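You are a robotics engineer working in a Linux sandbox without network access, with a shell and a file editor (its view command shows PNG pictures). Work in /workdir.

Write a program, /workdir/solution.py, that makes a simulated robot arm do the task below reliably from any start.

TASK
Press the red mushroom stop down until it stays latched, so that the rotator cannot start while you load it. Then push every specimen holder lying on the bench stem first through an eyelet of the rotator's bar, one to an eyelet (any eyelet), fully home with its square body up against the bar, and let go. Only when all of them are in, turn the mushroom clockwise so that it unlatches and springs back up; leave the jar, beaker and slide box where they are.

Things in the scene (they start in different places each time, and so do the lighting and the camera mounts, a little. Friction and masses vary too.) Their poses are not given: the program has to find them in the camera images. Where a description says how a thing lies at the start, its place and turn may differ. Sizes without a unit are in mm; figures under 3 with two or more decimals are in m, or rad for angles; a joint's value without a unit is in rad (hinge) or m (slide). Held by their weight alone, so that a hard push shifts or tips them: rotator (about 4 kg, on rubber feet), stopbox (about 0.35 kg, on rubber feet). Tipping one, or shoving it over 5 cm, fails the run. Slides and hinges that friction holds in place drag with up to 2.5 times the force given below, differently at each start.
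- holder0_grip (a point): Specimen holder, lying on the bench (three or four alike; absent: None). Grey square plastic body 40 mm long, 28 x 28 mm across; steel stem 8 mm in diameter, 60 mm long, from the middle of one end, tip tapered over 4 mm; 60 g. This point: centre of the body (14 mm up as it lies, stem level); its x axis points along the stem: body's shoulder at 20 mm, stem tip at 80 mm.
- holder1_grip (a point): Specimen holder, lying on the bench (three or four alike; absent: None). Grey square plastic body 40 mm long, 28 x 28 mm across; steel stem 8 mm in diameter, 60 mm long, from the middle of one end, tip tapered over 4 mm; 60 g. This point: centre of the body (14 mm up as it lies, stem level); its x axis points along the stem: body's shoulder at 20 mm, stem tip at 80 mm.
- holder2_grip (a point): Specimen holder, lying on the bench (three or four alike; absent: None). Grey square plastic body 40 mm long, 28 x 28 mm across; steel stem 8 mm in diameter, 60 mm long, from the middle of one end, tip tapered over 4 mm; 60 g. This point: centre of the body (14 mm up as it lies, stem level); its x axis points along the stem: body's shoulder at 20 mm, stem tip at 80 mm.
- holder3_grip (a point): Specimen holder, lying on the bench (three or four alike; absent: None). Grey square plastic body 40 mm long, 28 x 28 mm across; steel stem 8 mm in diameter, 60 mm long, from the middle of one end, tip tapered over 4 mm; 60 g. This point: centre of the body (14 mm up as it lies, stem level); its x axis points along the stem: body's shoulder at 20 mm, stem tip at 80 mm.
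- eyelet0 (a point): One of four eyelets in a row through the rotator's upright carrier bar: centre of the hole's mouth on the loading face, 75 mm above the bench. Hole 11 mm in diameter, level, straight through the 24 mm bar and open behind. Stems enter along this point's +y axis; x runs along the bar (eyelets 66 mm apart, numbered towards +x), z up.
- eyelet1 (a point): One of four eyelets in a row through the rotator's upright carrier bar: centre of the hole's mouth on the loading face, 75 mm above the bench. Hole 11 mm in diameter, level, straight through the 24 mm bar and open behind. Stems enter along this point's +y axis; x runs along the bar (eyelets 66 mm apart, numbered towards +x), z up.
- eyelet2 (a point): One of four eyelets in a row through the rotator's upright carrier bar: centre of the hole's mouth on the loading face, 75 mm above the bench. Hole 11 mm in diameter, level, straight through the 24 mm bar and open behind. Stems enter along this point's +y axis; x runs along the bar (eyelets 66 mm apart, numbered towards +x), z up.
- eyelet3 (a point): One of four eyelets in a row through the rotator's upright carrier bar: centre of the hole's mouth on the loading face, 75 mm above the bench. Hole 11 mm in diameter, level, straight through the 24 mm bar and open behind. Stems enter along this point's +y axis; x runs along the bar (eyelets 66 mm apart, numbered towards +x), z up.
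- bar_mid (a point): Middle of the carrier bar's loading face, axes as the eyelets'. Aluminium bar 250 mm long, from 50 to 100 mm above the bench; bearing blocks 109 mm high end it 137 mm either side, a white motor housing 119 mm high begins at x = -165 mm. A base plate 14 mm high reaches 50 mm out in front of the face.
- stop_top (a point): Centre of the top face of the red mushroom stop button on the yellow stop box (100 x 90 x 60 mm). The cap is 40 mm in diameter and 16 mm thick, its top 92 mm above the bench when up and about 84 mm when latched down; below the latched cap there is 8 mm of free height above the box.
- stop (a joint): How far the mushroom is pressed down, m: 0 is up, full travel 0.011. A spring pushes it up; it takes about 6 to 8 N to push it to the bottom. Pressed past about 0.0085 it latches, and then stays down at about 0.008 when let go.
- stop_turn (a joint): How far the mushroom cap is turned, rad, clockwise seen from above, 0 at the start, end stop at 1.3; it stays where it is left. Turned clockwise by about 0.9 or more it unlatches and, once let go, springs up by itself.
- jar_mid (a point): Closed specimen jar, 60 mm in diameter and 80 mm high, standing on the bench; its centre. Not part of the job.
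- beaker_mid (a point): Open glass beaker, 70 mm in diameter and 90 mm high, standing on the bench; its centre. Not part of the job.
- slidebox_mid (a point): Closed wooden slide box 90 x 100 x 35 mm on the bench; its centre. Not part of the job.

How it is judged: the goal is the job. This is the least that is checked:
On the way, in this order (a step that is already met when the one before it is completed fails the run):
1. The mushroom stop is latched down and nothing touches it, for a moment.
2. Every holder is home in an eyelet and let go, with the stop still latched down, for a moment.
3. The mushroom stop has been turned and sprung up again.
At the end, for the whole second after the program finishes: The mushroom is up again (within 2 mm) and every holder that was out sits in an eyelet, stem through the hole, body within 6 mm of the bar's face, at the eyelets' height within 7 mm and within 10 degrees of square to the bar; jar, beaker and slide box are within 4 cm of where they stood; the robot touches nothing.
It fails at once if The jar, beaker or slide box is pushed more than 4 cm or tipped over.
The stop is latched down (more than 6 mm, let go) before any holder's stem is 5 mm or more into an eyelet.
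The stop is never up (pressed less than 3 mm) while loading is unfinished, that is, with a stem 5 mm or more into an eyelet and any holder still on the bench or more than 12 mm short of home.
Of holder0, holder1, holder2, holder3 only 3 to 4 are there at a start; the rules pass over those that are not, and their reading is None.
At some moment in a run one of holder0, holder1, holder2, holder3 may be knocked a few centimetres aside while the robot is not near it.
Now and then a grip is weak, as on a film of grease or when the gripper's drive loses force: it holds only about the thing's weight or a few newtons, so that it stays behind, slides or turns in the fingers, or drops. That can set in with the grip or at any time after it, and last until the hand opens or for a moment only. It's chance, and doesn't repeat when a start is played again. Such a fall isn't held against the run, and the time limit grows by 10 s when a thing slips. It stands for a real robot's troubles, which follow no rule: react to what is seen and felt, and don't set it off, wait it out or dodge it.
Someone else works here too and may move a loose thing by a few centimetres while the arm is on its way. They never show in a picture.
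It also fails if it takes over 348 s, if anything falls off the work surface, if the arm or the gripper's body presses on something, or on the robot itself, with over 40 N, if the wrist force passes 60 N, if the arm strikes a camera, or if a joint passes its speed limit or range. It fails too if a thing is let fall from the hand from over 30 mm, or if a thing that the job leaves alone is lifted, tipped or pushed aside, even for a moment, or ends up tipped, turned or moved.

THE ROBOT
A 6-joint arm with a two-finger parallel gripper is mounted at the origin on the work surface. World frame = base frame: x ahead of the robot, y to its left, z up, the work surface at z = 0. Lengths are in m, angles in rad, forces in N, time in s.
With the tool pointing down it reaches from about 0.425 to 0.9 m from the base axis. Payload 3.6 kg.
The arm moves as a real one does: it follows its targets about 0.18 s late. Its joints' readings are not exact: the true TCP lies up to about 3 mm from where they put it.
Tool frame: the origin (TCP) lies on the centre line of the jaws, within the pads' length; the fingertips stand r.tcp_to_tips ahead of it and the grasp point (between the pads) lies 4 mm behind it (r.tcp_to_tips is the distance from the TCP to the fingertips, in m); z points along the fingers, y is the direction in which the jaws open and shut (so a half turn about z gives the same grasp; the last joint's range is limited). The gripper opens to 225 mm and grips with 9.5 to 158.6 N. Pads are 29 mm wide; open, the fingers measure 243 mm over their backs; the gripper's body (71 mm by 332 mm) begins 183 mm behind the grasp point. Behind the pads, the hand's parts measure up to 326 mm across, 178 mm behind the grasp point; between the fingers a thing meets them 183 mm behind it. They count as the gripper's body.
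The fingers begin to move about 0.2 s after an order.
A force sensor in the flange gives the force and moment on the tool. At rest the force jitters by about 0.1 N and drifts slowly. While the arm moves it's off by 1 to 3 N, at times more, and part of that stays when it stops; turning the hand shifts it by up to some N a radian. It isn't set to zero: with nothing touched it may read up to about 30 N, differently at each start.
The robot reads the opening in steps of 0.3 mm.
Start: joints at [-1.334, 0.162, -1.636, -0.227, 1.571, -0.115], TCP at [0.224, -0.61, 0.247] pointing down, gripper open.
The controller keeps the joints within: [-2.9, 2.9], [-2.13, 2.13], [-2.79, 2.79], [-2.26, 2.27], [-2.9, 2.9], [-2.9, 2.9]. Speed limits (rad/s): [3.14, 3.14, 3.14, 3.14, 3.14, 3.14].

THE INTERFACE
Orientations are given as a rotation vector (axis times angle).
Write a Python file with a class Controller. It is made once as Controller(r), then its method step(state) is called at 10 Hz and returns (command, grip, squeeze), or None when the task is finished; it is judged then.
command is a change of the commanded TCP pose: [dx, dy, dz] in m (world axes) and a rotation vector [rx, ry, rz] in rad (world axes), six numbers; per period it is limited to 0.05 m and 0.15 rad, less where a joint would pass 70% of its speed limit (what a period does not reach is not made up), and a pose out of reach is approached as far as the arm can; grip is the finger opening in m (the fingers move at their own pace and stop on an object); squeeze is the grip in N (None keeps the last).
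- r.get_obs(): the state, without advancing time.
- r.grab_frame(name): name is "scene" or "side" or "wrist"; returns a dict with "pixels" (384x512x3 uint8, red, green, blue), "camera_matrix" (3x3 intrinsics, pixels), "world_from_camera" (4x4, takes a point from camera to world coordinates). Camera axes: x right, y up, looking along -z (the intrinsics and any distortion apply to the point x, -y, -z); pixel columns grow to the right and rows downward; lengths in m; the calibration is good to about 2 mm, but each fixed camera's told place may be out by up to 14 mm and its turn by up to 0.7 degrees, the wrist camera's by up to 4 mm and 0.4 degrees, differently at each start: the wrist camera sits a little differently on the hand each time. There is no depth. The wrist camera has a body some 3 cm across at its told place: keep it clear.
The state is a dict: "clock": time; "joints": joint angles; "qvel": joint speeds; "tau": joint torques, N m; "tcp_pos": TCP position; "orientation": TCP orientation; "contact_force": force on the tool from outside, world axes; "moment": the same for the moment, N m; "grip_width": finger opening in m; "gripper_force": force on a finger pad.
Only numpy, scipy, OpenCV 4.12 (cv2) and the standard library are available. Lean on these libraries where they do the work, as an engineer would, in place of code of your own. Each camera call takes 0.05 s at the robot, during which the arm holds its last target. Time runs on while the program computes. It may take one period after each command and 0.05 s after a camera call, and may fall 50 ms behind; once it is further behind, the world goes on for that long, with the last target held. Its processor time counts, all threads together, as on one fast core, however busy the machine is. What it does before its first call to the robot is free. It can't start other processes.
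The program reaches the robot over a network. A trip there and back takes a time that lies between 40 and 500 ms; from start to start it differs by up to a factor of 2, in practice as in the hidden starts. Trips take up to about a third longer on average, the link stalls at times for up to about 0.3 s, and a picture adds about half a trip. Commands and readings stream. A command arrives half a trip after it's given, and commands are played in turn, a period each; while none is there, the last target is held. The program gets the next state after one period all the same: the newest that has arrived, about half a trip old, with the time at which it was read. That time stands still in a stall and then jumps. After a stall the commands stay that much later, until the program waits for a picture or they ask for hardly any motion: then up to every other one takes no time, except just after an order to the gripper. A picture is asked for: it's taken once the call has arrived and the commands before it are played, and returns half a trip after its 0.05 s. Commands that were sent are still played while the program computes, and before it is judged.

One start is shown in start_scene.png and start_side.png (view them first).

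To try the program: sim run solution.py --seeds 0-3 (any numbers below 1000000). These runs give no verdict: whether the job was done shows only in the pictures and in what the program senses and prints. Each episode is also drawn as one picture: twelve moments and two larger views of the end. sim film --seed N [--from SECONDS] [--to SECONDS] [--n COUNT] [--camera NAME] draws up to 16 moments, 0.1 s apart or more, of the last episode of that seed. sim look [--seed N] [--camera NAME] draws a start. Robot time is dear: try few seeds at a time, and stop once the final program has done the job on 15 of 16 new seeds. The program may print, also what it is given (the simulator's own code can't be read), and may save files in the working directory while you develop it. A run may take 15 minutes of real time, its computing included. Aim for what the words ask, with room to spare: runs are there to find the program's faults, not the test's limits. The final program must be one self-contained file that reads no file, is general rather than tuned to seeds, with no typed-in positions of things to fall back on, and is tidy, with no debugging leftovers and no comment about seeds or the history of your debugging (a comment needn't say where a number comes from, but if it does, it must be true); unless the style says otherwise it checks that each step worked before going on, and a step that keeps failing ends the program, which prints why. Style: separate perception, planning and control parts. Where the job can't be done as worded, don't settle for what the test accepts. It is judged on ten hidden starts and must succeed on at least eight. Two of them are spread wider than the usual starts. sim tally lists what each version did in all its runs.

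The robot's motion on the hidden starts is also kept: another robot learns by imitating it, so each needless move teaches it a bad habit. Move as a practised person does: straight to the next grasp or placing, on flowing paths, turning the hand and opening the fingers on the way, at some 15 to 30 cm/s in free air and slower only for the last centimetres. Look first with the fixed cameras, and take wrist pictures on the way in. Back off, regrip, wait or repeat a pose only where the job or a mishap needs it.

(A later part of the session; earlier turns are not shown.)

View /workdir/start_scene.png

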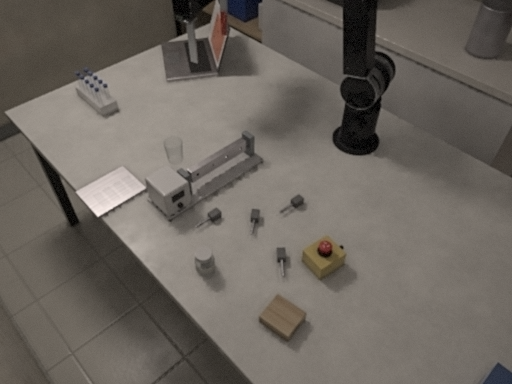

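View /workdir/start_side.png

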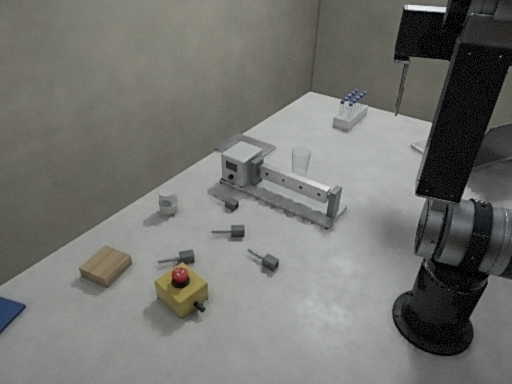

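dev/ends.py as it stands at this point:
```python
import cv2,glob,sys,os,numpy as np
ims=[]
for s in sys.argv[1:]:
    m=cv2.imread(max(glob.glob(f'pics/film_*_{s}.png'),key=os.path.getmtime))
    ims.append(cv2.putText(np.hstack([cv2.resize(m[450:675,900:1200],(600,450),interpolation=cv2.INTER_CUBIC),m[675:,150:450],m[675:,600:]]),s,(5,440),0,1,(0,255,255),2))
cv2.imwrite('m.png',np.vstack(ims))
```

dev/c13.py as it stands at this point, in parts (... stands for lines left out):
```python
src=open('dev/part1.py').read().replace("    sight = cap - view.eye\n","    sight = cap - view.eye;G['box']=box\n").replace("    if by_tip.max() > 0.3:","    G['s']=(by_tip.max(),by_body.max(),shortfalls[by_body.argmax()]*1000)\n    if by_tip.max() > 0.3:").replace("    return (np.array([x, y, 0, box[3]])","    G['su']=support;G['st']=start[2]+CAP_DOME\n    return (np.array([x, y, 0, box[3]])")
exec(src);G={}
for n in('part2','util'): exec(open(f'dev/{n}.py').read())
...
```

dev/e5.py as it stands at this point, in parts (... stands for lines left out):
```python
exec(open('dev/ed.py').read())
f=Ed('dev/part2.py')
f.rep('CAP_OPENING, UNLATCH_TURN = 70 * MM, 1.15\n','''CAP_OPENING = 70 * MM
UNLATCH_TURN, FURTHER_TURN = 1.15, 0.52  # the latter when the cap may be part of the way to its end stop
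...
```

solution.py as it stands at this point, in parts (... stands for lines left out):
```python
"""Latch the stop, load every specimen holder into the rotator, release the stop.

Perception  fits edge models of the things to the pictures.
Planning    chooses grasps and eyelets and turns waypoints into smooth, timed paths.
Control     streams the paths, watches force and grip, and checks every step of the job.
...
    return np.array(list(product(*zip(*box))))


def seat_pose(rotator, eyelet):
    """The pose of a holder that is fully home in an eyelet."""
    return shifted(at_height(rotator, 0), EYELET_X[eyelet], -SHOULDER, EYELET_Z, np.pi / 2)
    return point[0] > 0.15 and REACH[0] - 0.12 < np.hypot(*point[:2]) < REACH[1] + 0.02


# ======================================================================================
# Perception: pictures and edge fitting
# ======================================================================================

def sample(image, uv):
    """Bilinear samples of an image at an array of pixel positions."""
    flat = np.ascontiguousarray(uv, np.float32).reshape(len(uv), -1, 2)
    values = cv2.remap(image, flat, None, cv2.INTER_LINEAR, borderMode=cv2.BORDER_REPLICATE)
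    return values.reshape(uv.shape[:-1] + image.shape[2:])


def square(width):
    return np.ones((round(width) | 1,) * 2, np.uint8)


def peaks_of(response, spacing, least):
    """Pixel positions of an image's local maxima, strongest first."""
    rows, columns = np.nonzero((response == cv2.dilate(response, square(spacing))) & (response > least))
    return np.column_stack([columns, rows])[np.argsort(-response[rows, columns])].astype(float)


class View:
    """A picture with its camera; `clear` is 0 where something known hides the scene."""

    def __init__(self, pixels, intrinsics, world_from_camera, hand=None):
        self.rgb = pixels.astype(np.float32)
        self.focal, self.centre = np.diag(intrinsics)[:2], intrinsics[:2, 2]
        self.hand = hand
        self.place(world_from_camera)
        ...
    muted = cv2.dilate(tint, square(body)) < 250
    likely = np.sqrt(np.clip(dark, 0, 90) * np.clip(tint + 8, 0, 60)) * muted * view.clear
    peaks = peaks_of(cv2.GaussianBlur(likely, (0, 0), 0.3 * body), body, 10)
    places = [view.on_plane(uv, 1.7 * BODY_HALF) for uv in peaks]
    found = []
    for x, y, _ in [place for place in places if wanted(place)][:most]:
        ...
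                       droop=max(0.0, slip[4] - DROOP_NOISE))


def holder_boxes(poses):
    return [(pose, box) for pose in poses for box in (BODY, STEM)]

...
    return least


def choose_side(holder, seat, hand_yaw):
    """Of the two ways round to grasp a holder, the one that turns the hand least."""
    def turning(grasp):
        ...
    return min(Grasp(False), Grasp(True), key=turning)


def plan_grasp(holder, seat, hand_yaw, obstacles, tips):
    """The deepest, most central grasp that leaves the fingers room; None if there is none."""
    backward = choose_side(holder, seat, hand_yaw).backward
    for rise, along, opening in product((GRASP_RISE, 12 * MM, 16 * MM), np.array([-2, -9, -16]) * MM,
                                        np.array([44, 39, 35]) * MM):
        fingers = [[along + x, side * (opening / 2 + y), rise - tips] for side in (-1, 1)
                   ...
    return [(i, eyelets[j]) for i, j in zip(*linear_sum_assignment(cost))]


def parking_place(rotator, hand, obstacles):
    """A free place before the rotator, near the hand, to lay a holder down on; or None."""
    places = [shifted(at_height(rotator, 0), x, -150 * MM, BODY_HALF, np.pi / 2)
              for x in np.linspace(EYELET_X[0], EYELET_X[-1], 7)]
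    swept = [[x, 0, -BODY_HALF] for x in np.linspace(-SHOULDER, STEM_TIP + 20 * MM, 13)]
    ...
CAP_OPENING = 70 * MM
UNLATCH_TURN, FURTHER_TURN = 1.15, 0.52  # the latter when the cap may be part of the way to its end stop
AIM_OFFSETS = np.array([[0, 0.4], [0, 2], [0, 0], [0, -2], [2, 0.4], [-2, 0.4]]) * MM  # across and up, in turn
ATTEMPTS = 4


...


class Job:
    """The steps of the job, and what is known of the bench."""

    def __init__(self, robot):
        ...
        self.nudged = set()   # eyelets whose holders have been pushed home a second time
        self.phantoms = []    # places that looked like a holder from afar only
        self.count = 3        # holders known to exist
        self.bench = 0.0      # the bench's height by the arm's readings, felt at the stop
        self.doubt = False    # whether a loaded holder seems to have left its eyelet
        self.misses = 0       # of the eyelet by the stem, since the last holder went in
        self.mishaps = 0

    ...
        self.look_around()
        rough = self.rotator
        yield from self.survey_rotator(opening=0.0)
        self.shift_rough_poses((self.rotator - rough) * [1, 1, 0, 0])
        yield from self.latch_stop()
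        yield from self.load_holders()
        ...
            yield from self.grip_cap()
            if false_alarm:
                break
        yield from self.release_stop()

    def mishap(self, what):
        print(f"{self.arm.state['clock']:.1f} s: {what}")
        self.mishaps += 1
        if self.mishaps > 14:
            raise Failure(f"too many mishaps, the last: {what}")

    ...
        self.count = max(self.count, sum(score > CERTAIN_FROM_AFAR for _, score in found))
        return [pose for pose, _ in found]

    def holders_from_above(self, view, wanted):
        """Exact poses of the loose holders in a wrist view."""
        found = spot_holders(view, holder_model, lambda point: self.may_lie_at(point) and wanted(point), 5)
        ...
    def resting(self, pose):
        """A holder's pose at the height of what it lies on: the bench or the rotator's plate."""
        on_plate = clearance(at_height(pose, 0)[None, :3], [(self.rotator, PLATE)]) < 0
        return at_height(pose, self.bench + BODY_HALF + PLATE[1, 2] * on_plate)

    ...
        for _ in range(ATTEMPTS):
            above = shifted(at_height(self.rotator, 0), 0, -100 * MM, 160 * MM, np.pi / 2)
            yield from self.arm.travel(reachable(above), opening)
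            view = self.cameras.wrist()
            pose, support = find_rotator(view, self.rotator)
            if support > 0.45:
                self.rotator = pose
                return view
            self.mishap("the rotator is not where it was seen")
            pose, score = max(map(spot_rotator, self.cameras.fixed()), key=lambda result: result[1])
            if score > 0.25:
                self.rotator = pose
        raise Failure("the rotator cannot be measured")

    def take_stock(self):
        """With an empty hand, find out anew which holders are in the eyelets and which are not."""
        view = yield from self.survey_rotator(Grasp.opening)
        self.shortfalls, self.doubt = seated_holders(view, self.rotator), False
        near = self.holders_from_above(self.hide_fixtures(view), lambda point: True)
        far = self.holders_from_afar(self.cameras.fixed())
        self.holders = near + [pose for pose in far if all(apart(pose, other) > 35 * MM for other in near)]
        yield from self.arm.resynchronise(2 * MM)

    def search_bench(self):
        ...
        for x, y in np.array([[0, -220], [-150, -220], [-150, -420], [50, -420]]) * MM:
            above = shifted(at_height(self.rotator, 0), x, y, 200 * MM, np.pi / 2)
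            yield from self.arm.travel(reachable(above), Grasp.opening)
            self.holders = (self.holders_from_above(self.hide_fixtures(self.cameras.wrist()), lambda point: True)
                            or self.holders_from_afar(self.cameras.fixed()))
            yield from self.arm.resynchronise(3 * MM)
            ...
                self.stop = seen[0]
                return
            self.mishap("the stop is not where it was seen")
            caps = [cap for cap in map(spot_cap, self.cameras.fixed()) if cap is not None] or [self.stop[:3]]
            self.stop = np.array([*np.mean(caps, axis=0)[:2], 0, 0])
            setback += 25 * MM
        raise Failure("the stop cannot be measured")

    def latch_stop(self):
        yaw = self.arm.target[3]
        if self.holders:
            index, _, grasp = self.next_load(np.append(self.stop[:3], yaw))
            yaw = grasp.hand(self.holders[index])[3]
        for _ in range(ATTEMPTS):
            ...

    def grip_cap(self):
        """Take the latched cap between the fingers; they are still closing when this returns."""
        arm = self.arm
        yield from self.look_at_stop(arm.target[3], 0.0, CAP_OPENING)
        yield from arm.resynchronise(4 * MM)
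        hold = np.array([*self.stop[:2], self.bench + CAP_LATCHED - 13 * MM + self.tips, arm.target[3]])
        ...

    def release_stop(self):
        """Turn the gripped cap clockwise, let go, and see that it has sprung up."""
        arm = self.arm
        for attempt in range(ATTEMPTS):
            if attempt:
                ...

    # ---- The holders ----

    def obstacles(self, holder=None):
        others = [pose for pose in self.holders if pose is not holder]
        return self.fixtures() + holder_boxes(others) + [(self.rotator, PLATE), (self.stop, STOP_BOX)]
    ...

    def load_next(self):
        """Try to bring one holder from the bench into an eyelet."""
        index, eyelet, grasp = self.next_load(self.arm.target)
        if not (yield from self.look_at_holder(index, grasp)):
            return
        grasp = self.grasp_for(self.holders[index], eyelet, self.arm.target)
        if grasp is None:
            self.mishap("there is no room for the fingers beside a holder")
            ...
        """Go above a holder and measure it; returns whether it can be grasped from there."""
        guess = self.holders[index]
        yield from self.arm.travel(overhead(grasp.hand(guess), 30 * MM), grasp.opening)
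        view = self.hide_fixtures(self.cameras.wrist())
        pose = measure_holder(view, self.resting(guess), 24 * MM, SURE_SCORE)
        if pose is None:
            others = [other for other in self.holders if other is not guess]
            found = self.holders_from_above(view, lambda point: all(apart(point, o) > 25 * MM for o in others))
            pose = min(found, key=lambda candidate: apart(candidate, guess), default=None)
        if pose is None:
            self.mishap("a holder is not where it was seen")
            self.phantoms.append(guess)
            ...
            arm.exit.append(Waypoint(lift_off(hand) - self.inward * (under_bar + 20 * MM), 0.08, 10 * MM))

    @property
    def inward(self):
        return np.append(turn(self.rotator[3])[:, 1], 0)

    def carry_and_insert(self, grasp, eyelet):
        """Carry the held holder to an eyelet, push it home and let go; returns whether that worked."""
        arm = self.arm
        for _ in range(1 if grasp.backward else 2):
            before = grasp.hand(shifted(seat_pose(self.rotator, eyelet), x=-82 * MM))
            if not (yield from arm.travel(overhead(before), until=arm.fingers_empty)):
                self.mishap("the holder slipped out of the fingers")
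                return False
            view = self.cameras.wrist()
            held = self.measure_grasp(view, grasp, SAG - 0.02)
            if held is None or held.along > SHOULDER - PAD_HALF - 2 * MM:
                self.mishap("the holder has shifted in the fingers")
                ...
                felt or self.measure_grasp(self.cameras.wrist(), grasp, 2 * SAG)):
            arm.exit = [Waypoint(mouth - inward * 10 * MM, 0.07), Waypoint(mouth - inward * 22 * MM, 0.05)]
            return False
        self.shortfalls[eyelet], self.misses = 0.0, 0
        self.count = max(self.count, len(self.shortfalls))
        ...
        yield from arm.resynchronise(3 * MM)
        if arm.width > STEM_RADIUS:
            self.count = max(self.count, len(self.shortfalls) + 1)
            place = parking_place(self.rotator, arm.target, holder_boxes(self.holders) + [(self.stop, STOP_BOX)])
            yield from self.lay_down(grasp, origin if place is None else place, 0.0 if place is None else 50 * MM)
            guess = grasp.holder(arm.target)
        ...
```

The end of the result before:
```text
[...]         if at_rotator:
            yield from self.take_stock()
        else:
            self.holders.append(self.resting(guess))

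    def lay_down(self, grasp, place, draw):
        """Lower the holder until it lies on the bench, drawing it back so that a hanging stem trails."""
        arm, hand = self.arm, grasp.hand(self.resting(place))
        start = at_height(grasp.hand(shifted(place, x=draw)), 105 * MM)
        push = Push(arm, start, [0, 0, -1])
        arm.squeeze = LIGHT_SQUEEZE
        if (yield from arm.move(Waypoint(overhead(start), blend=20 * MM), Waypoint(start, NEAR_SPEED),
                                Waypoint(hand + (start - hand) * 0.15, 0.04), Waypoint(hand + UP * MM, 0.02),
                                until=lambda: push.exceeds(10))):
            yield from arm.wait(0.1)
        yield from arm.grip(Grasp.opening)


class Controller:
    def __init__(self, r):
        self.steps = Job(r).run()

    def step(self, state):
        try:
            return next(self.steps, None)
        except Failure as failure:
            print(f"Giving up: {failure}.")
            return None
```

```bash
cd /workdir && cp dev/part1.py dev/part1.bak; cp dev/part2.py dev/part2.bak; cat > dev/e9.py <<'E'
import re
exec(open('dev/ed.py').read())
e=Ed('dev/part1.py');f=Ed('dev/part2.py')
def cut(a,b):
    i=f.t.index(a);j=f.t.index(b,i+1);x=f.t[i:j];f.t=f.t[:i]+f.t[j:];return x
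def method(name):
    m=re.search(r'    def %s\(self.*?\n\n(?=    (def |@|# ----))'%name,f.t,re.S);f.t=f.t[:m.start()]+f.t[m.end():];return m[0]
e.rep('def seat_pose',cut('def holder_boxes','def choose_side')+'def seat_pose')
M={n:method(n) for n in 'look_around shift_rough_poses may_lie_at fixtures hide_fixtures holders_from_afar holders_from_above resting obstacles short_eyelets loaded looks_loaded check_seated update_rotator grasp_for next_load'.split()}
cut('    @property\n    def inward','    def carry_and_insert')
e.t+='''

# ======================================================================================
# Perception: what is known of the bench
# ======================================================================================

class Bench:
    """Where the things are, kept up to date from the pictures."""

    def __init__(self, cameras):
        self.cameras = cameras
        self.rotator = self.stop = None
        self.holders = []     # poses of those that lie loose
        self.shortfalls = {}  # eyelet: how far short of home its holder is
        self.nudged = set()   # eyelets whose holders have been pushed home a second time
        self.phantoms = []    # places that looked like a holder from afar only
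        self.count = 3        # holders known to exist
        self.level = 0.0      # the bench's height by the arm's readings, felt at the stop
        self.doubt = False    # whether a loaded holder seems to have left its eyelet

    @property
    def inward(self):
        """The direction in which a stem enters an eyelet."""
        return np.append(turn(self.rotator[3])[:, 1], 0)

'''+''.join(M[n] for n in 'fixtures obstacles may_lie_at resting short_eyelets loaded hide_fixtures holders_from_afar holders_from_above look_around'.split()).replace('self.bench','self.level').replace('def holders_from_above(self, view, wanted)','def holders_from_above(self, view, wanted=lambda point: True)').replace('def obstacles(self, holder=None)','def obstacles(self, holder)')+'''    def align_fixed_cameras(self, rough):
        """Shift what was seen from afar by the error in the rotator's `rough` pose."""
        shift = (self.rotator - rough) * [1, 1, 0, 0]
        self.cameras.fixed_shift = shift[:3]
        self.stop = self.stop + shift
        self.holders = [pose + shift for pose in self.holders]

    def spot_rotator_anew(self):
        pose, score = max(map(spot_rotator, self.cameras.fixed()), key=lambda result: result[1])
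        if score > 0.25:
            self.rotator = pose

    def spot_stop_anew(self):
        caps = [cap for cap in map(spot_cap, self.cameras.fixed()) if cap is not None]
        if caps:
            self.stop = np.array([*np.mean(caps, axis=0)[:2], 0, 0])

    def find_holder(self, view, guess):
        """In a wrist view, the exact pose of the holder last seen at `guess`; or None."""
        pose = measure_holder(self.hide_fixtures(view), self.resting(guess), 24 * MM, SURE_SCORE)
        if pose is not None:
            return pose
        others = [other for other in self.holders if other is not guess]
        found = self.holders_from_above(view, lambda point: all(apart(point, o) > 25 * MM for o in others))
        return min(found, key=lambda candidate: apart(candidate, guess), default=None)

    def recount(self, view):
        """Find all holders anew, from a wrist view of the whole rotator and the fixed cameras."""
        self.shortfalls, self.doubt = seated_holders(view, self.rotator), False
        near = self.holders_from_above(self.hide_fixtures(view))
        far = self.holders_from_afar(self.cameras.fixed())
        self.holders = near + [pose for pose in far if all(apart(pose, other) > 35 * MM for other in near)]

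'''+''.join(M[n] for n in 'update_rotator check_seated looks_loaded'.split())
e.t=e.t.replace('\n\n\n\n# =====','\n\n\n# =====')
f.span('def plan_grasp','    for rise, along','''def plan_grasp(bench, holder, eyelet, hand, tips):
    """The deepest, most central grasp that leaves the fingers room; None if there is none."""
    backward = choose_side(holder, seat_pose(bench.rotator, eyelet), hand[3]).backward
    obstacles = bench.obstacles(holder)
''')
f.span('def parking_place','    places = [','''def plan_next_load(bench, hand, tips):
    """The nearest holder that there is room to grasp: its index, its eyelet and the grasp."""
    holders = bench.holders
    seats = {e: seat_pose(bench.rotator, e) for e in range(len(EYELET_X)) if e not in bench.shortfalls}
    options = [(i, e, plan_grasp(bench, holders[i], e, hand, tips)) for i, e in assign_eyelets(holders, seats)]
    i, e, grasp = min(options, key=lambda option: (option[2] is None, apart(holders[option[0]], hand)))
    return i, e, grasp or choose_side(holders[i], seats[e], hand[3])


def parking_place(bench, hand):
    """A free place before the rotator, near the hand, to lay a holder down on; or None."""
    obstacles = holder_boxes(bench.holders) + [(bench.stop, STOP_BOX)]
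''')
f.rep('places = [shifted(at_height(rotator, 0)','places = [shifted(at_height(bench.rotator, 0)')
f.span('    """The steps of the job, and what','        self.misses = 0 ','''    """The steps of the job, each with its check and its way to recover."""

    def __init__(self, robot):
        self.arm, self.cameras, self.tips = Arm(robot), Cameras(robot), robot.tcp_to_tips
        self.BENCH = Bench(self.cameras)
''')
f.rep('self.misses = 0       # of','self.misses = 0  # of')
f.rep('self.shift_rough_poses((self.rotator - rough) * [1, 1, 0, 0])','self.BENCH.align_fixed_cameras(rough)')
f.span('            pose, score = max(map(spot_rotator','        raise Failure("the rotator cannot','            self.BENCH.spot_rotator_anew()\n')
f.span('            caps = [cap for cap in map','            setback +=','            self.BENCH.spot_stop_anew()\n')
f.span('        view = yield from self.survey_rotator(Grasp','        yield from self.arm.resynchronise(2','        self.BENCH.recount((yield from self.survey_rotator(Grasp.opening)))\n')
f.span('        view = self.hide_fixtures(self.cameras.wrist())\n        pose = measure_holder','''        if pose is None:
            self.mishap("a holder is not''','''        view = self.cameras.wrist()
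        pose = self.BENCH.find_holder(view, guess)
''')
f.rep('self.cameras.wrist()), lambda point: True)','self.cameras.wrist()))')
f.rep('self.next_load(np.append(self.stop[:3], yaw))','plan_next_load(self.BENCH, np.append(self.stop[:3], yaw), self.tips)')
f.rep('self.next_load(self.arm.target)','plan_next_load(self.BENCH, self.arm.target, self.tips)')
f.rep('self.grasp_for(self.holders[index], eyelet, self.arm.target)','plan_grasp(self.BENCH, self.holders[index], eyelet, self.arm.target, self.tips)')
f.rep('parking_place(self.rotator, arm.target, holder_boxes(self.holders) + [(self.stop, STOP_BOX)])','parking_place(self.BENCH, arm.target)')
f.rep('self.mishaps > 14','self.mishaps > MOST_MISHAPS');f.rep('ATTEMPTS = 4','ATTEMPTS, MOST_MISHAPS = 4, 14')
f.rep('''        yield from self.release_stop()
''','''        yield from self.release_stop()
        print(f"Done: {len(self.shortfalls)} holders are loaded and the stop is up.")
''')
f.rep("        for _ in range(1 if grasp.backward else 2):\n","        for _ in range(1 if grasp.backward else 2):  # held backward, a drooping stem can't be seen\n")
i=f.t.index('class Job');head,job=f.t[:i],f.t[i:]
job=job.replace('self.bench','self.level')
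job=re.sub(r'self\.(rotator|stop|holders|shortfalls|nudged|phantoms|count|level|doubt|inward|look_around|hide_fixtures|holders_from_afar|holders_from_above|resting|short_eyelets|loaded|looks_loaded|check_seated|update_rotator)\b',r'self.BENCH.\1',job).replace('BENCH','bench')
parts=re.split(r'(?m)^(?=    def |class )',job)
for k,p in enumerate(parts):
    if p.count('self.bench')>=3 and '__init__' not in p:
        p=p.replace('self.bench','bench')
        if '        arm = self.arm\n' in p: p=p.replace('        arm = self.arm\n','        arm, bench = self.arm, self.bench\n')
        else:
            m=re.match(r'    def .*?\n(        """.*?"""\n)?',p,re.S);p=p[:m.end()]+'        bench = self.bench\n'+p[m.end():]
        parts[k]=p
f.t=head+''.join(parts)
f.rep('''        bench = self.bench
        arm, inward = self.arm, bench.inward
''','''        arm, bench, inward = self.arm, self.bench, self.bench.inward
''')
f.rep('''        bench = self.bench
        seat, shortfall''','''        arm, bench, inward = self.arm, self.bench, self.bench.inward
        seat, shortfall''');f.rep("        arm, inward = self.arm, bench.inward\n","")
e.rep('Perception  fits edge models of the things to the pictures.','Perception  fits edge models of the things to the pictures, and keeps track of the bench.')
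e.save();f.save()
E
python3 dev/e9.py && cat dev/part1.py dev/part2.py > solution.py && python3 - <<'E'
import re,ast,builtins,symtable
s=open('solution.py').read();g={};exec(compile(s,'s','exec'),g)
def attrs(c):
    src=s[s.index('class %s'%c):];src=src[:re.search(r'\n\n\n',src).start()]
    own=set(dir(g[c]))|{n.attr for n in ast.walk(ast.parse(src)) if isinstance(n,ast.Attribute) and isinstance(n.ctx,ast.Store) and getattr(n.value,'id','')=='self'}
    print(c,'unknown self attrs',set(re.findall(r'self\.(\w+)',src))-own);return own
B=attrs('Bench');attrs('Job');A=attrs('Arm');C=attrs('Cameras')
print(set(re.findall(r'bench\.(\w+)',s))-B,set(re.findall(r'\barm\.(\w+)',s))-A,set(re.findall(r'cameras\.(\w+)',s))-C)
def walk(t):
    for x in t.get_symbols():
        if x.is_global() and x.is_referenced() and x.get_name() not in g and not hasattr(builtins,x.get_name()): print('undefined',t.get_name(),x.get_name())
    for c in t.get_children(): walk(c)
walk(symtable.symtable(s,'s','exec'))
print([(i+1,len(l)) for i,l in enumerate(s.split('\n')) if len(l)>118])
E
sed -n '/^class Job/,/def press/p' solution.py; grep -n -B4 -A3 "^# Planning\|^# Perception: what" solution.py; md5sum solution.py; sim run solution.py --seeds 200-203 && python3 dev/ends.py 200 201 202 203
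```

View /workdir/m.png

```text
Bench unknown self attrs set()
Job unknown self attrs set()
Arm unknown self attrs set()
Cameras unknown self attrs set()
set() set() set()
undefined top angle
undefined top x
undefined top y
undefined top z
undefined top points
undefined top box
[]
class Job:
    """The steps of the job, each with its check and its way to recover."""

    def __init__(self, robot):
        self.arm, self.cameras, self.tips = Arm(robot), Cameras(robot), robot.tcp_to_tips
        self.bench = Bench(self.cameras)
        self.misses = 0  # of the eyelet by the stem, since the last holder went in
        self.mishaps = 0

    def run(self):
        bench = self.bench
        bench.look_around()
        rough = bench.rotator
        yield from self.survey_rotator(opening=0.0)
        bench.align_fixed_cameras(rough)
        yield from self.latch_stop()
        yield from self.load_holders()
        yield from self.grip_cap()
        while not bench.looks_loaded():
            self.mishap("the rotator does not look fully loaded")
            yield from self.arm.grip(CAP_OPENING)
            yield from self.take_stock()
            false_alarm = bench.loaded()
            yield from self.load_holders()
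            yield from self.grip_cap()
            if false_alarm:
                break
        yield from self.release_stop()
        print(f"Done: {len(bench.shortfalls)} holders are loaded and the stop is up.")

    def mishap(self, what):
        print(f"{self.arm.state['clock']:.1f} s: {what}")
        self.mishaps += 1
        if self.mishaps > MOST_MISHAPS:
            raise Failure(f"too many mishaps, the last: {what}")

    # ---- Looking ----

    def survey_rotator(self, opening):
        """Measure the rotator with the wrist camera; returns the view."""
        bench = self.bench
        for _ in range(ATTEMPTS):
            above = shifted(at_height(bench.rotator, 0), 0, -100 * MM, 160 * MM, np.pi / 2)
            yield from self.arm.travel(reachable(above), opening)
            view = self.cameras.wrist()
            pose, support = find_rotator(view, bench.rotator)
            if support > 0.45:
                bench.rotator = pose
                return view
            self.mishap("the rotator is not where it was seen")
            bench.spot_rotator_anew()
        raise Failure("the rotator cannot be measured")

    def take_stock(self):
        """With an empty hand, find out anew which holders are in the eyelets and which are not."""
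        self.bench.recount((yield from self.survey_rotator(Grasp.opening)))
        yield from self.arm.resynchronise(2 * MM)

    def search_bench(self):
        """Look for a lost holder from several places before the rotator, until one is found."""
        bench = self.bench
        for x, y in np.array([[0, -220], [-150, -220], [-150, -420], [50, -420]]) * MM:
            above = shifted(at_height(bench.rotator, 0), x, y, 200 * MM, np.pi / 2)
            yield from self.arm.travel(reachable(above), Grasp.opening)
            bench.holders = (bench.holders_from_above(bench.hide_fixtures(self.cameras.wrist()))
                            or bench.holders_from_afar(self.cameras.fixed()))
            yield from self.arm.resynchronise(3 * MM)
            if bench.holders:
                return
        raise Failure("a holder is nowhere to be seen")

    # ---- The stop ----

    def look_at_stop(self, yaw, setback, opening):
        """Go above the stop and measure it with the wrist camera."""
        bench = self.bench
        for _ in range(ATTEMPTS):
            above = overhead(with_yaw_near(bench.stop, yaw, UNLATCH_TURN), setback)
            yield from self.arm.travel(above, opening)
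            seen = measure_stop(self.cameras.wrist())
            if seen is not None:
                bench.stop = seen[0]
                return
            self.mishap("the stop is not where it was seen")
            bench.spot_stop_anew()
            setback += 25 * MM
        raise Failure("the stop cannot be measured")

    def latch_stop(self):
        bench = self.bench
        yaw = self.arm.target[3]
        if bench.holders:
            index, _, grasp = plan_next_load(bench, np.append(bench.stop[:3], yaw), self.tips)
            yaw = grasp.hand(bench.holders[index])[3]
        for _ in range(ATTEMPTS):
            yield from self.look_at_stop(yaw, 50 * MM, 0.0)
            if (yield from self.press(np.array([*bench.stop[:2], CAP_UP + self.tips, self.arm.target[3]]))):
                return
            self.mishap("the stop did not latch")
        raise Failure("the stop does not latch")

    def press(self, touch):
752-        residuals(least_squares(residuals, np.zeros(6)).x)
753-
754-
755-# ======================================================================================
756:# Perception: what is known of the bench
757-# ======================================================================================
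758-
759-class Bench:
--
904-            or not self.holders_from_afar([scene] + self.cameras.fixed(["side"])))
905-
906-
907-# ======================================================================================
908:# Planning
909-# ======================================================================================
910-
911-PERIOD = 0.1
851edf8183d6801ca0cb56ddf4943501  solution.py
seed 200: ran (54.58 s, 0.67 s of it while the program computed)
  peaks (forces smoothed over 0.04 s; joint_speed as a share of its limit): {'wrist_N': 15.56, 'joint_speed': 0.42}
  printed:
    Done: 3 holders are loaded and the stop is up.
seed 201: ran (69.6 s, 0.57 s of it while the program computed)
  peaks (forces smoothed over 0.04 s; joint_speed as a share of its limit): {'wrist_N': 13.27, 'joint_speed': 0.47}; upsets: ['holder2 knocked at 9.4 s']
  printed:
    48.4 s: the holder slipped out of the fingers
    Done: 4 holders are loaded and the stop is up.
seed 202: ran (77.08 s, 1.56 s of it while the program computed)
  peaks (forces smoothed over 0.04 s; joint_speed as a share of its limit): {'wrist_N': 16.09, 'joint_speed': 0.5}; upsets: ['holder0 knocked at 33.4 s']
  printed:
    52.2 s: a holder is not fully home
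    61.5 s: a holder is not fully home
    Done: 4 holders are loaded and the stop is up.
seed 203: ran (77.65 s, 1.27 s of it while the program computed)
  peaks (forces smoothed over 0.04 s; joint_speed as a share of its limit): {'wrist_N': 13.1, 'joint_speed': 0.48}; upsets: ['stopbox was moved 23 mm at 7.0 s', 'holder3 knocked at 12.8 s']
  printed:
    31.5 s: the stem did not go in
    59.0 s: a holder is not fully home
    Done: 4 holders are loaded and the stop is up.
seed 200 drawn, picture: /workdir/pics/film_61_200.png
seed 201 drawn, picture: /workdir/pics/film_61_201.png
seed 202 drawn, picture: /workdir/pics/film_61_202.png
seed 203 drawn, picture: /workdir/pics/film_61_203.png
4 run
```

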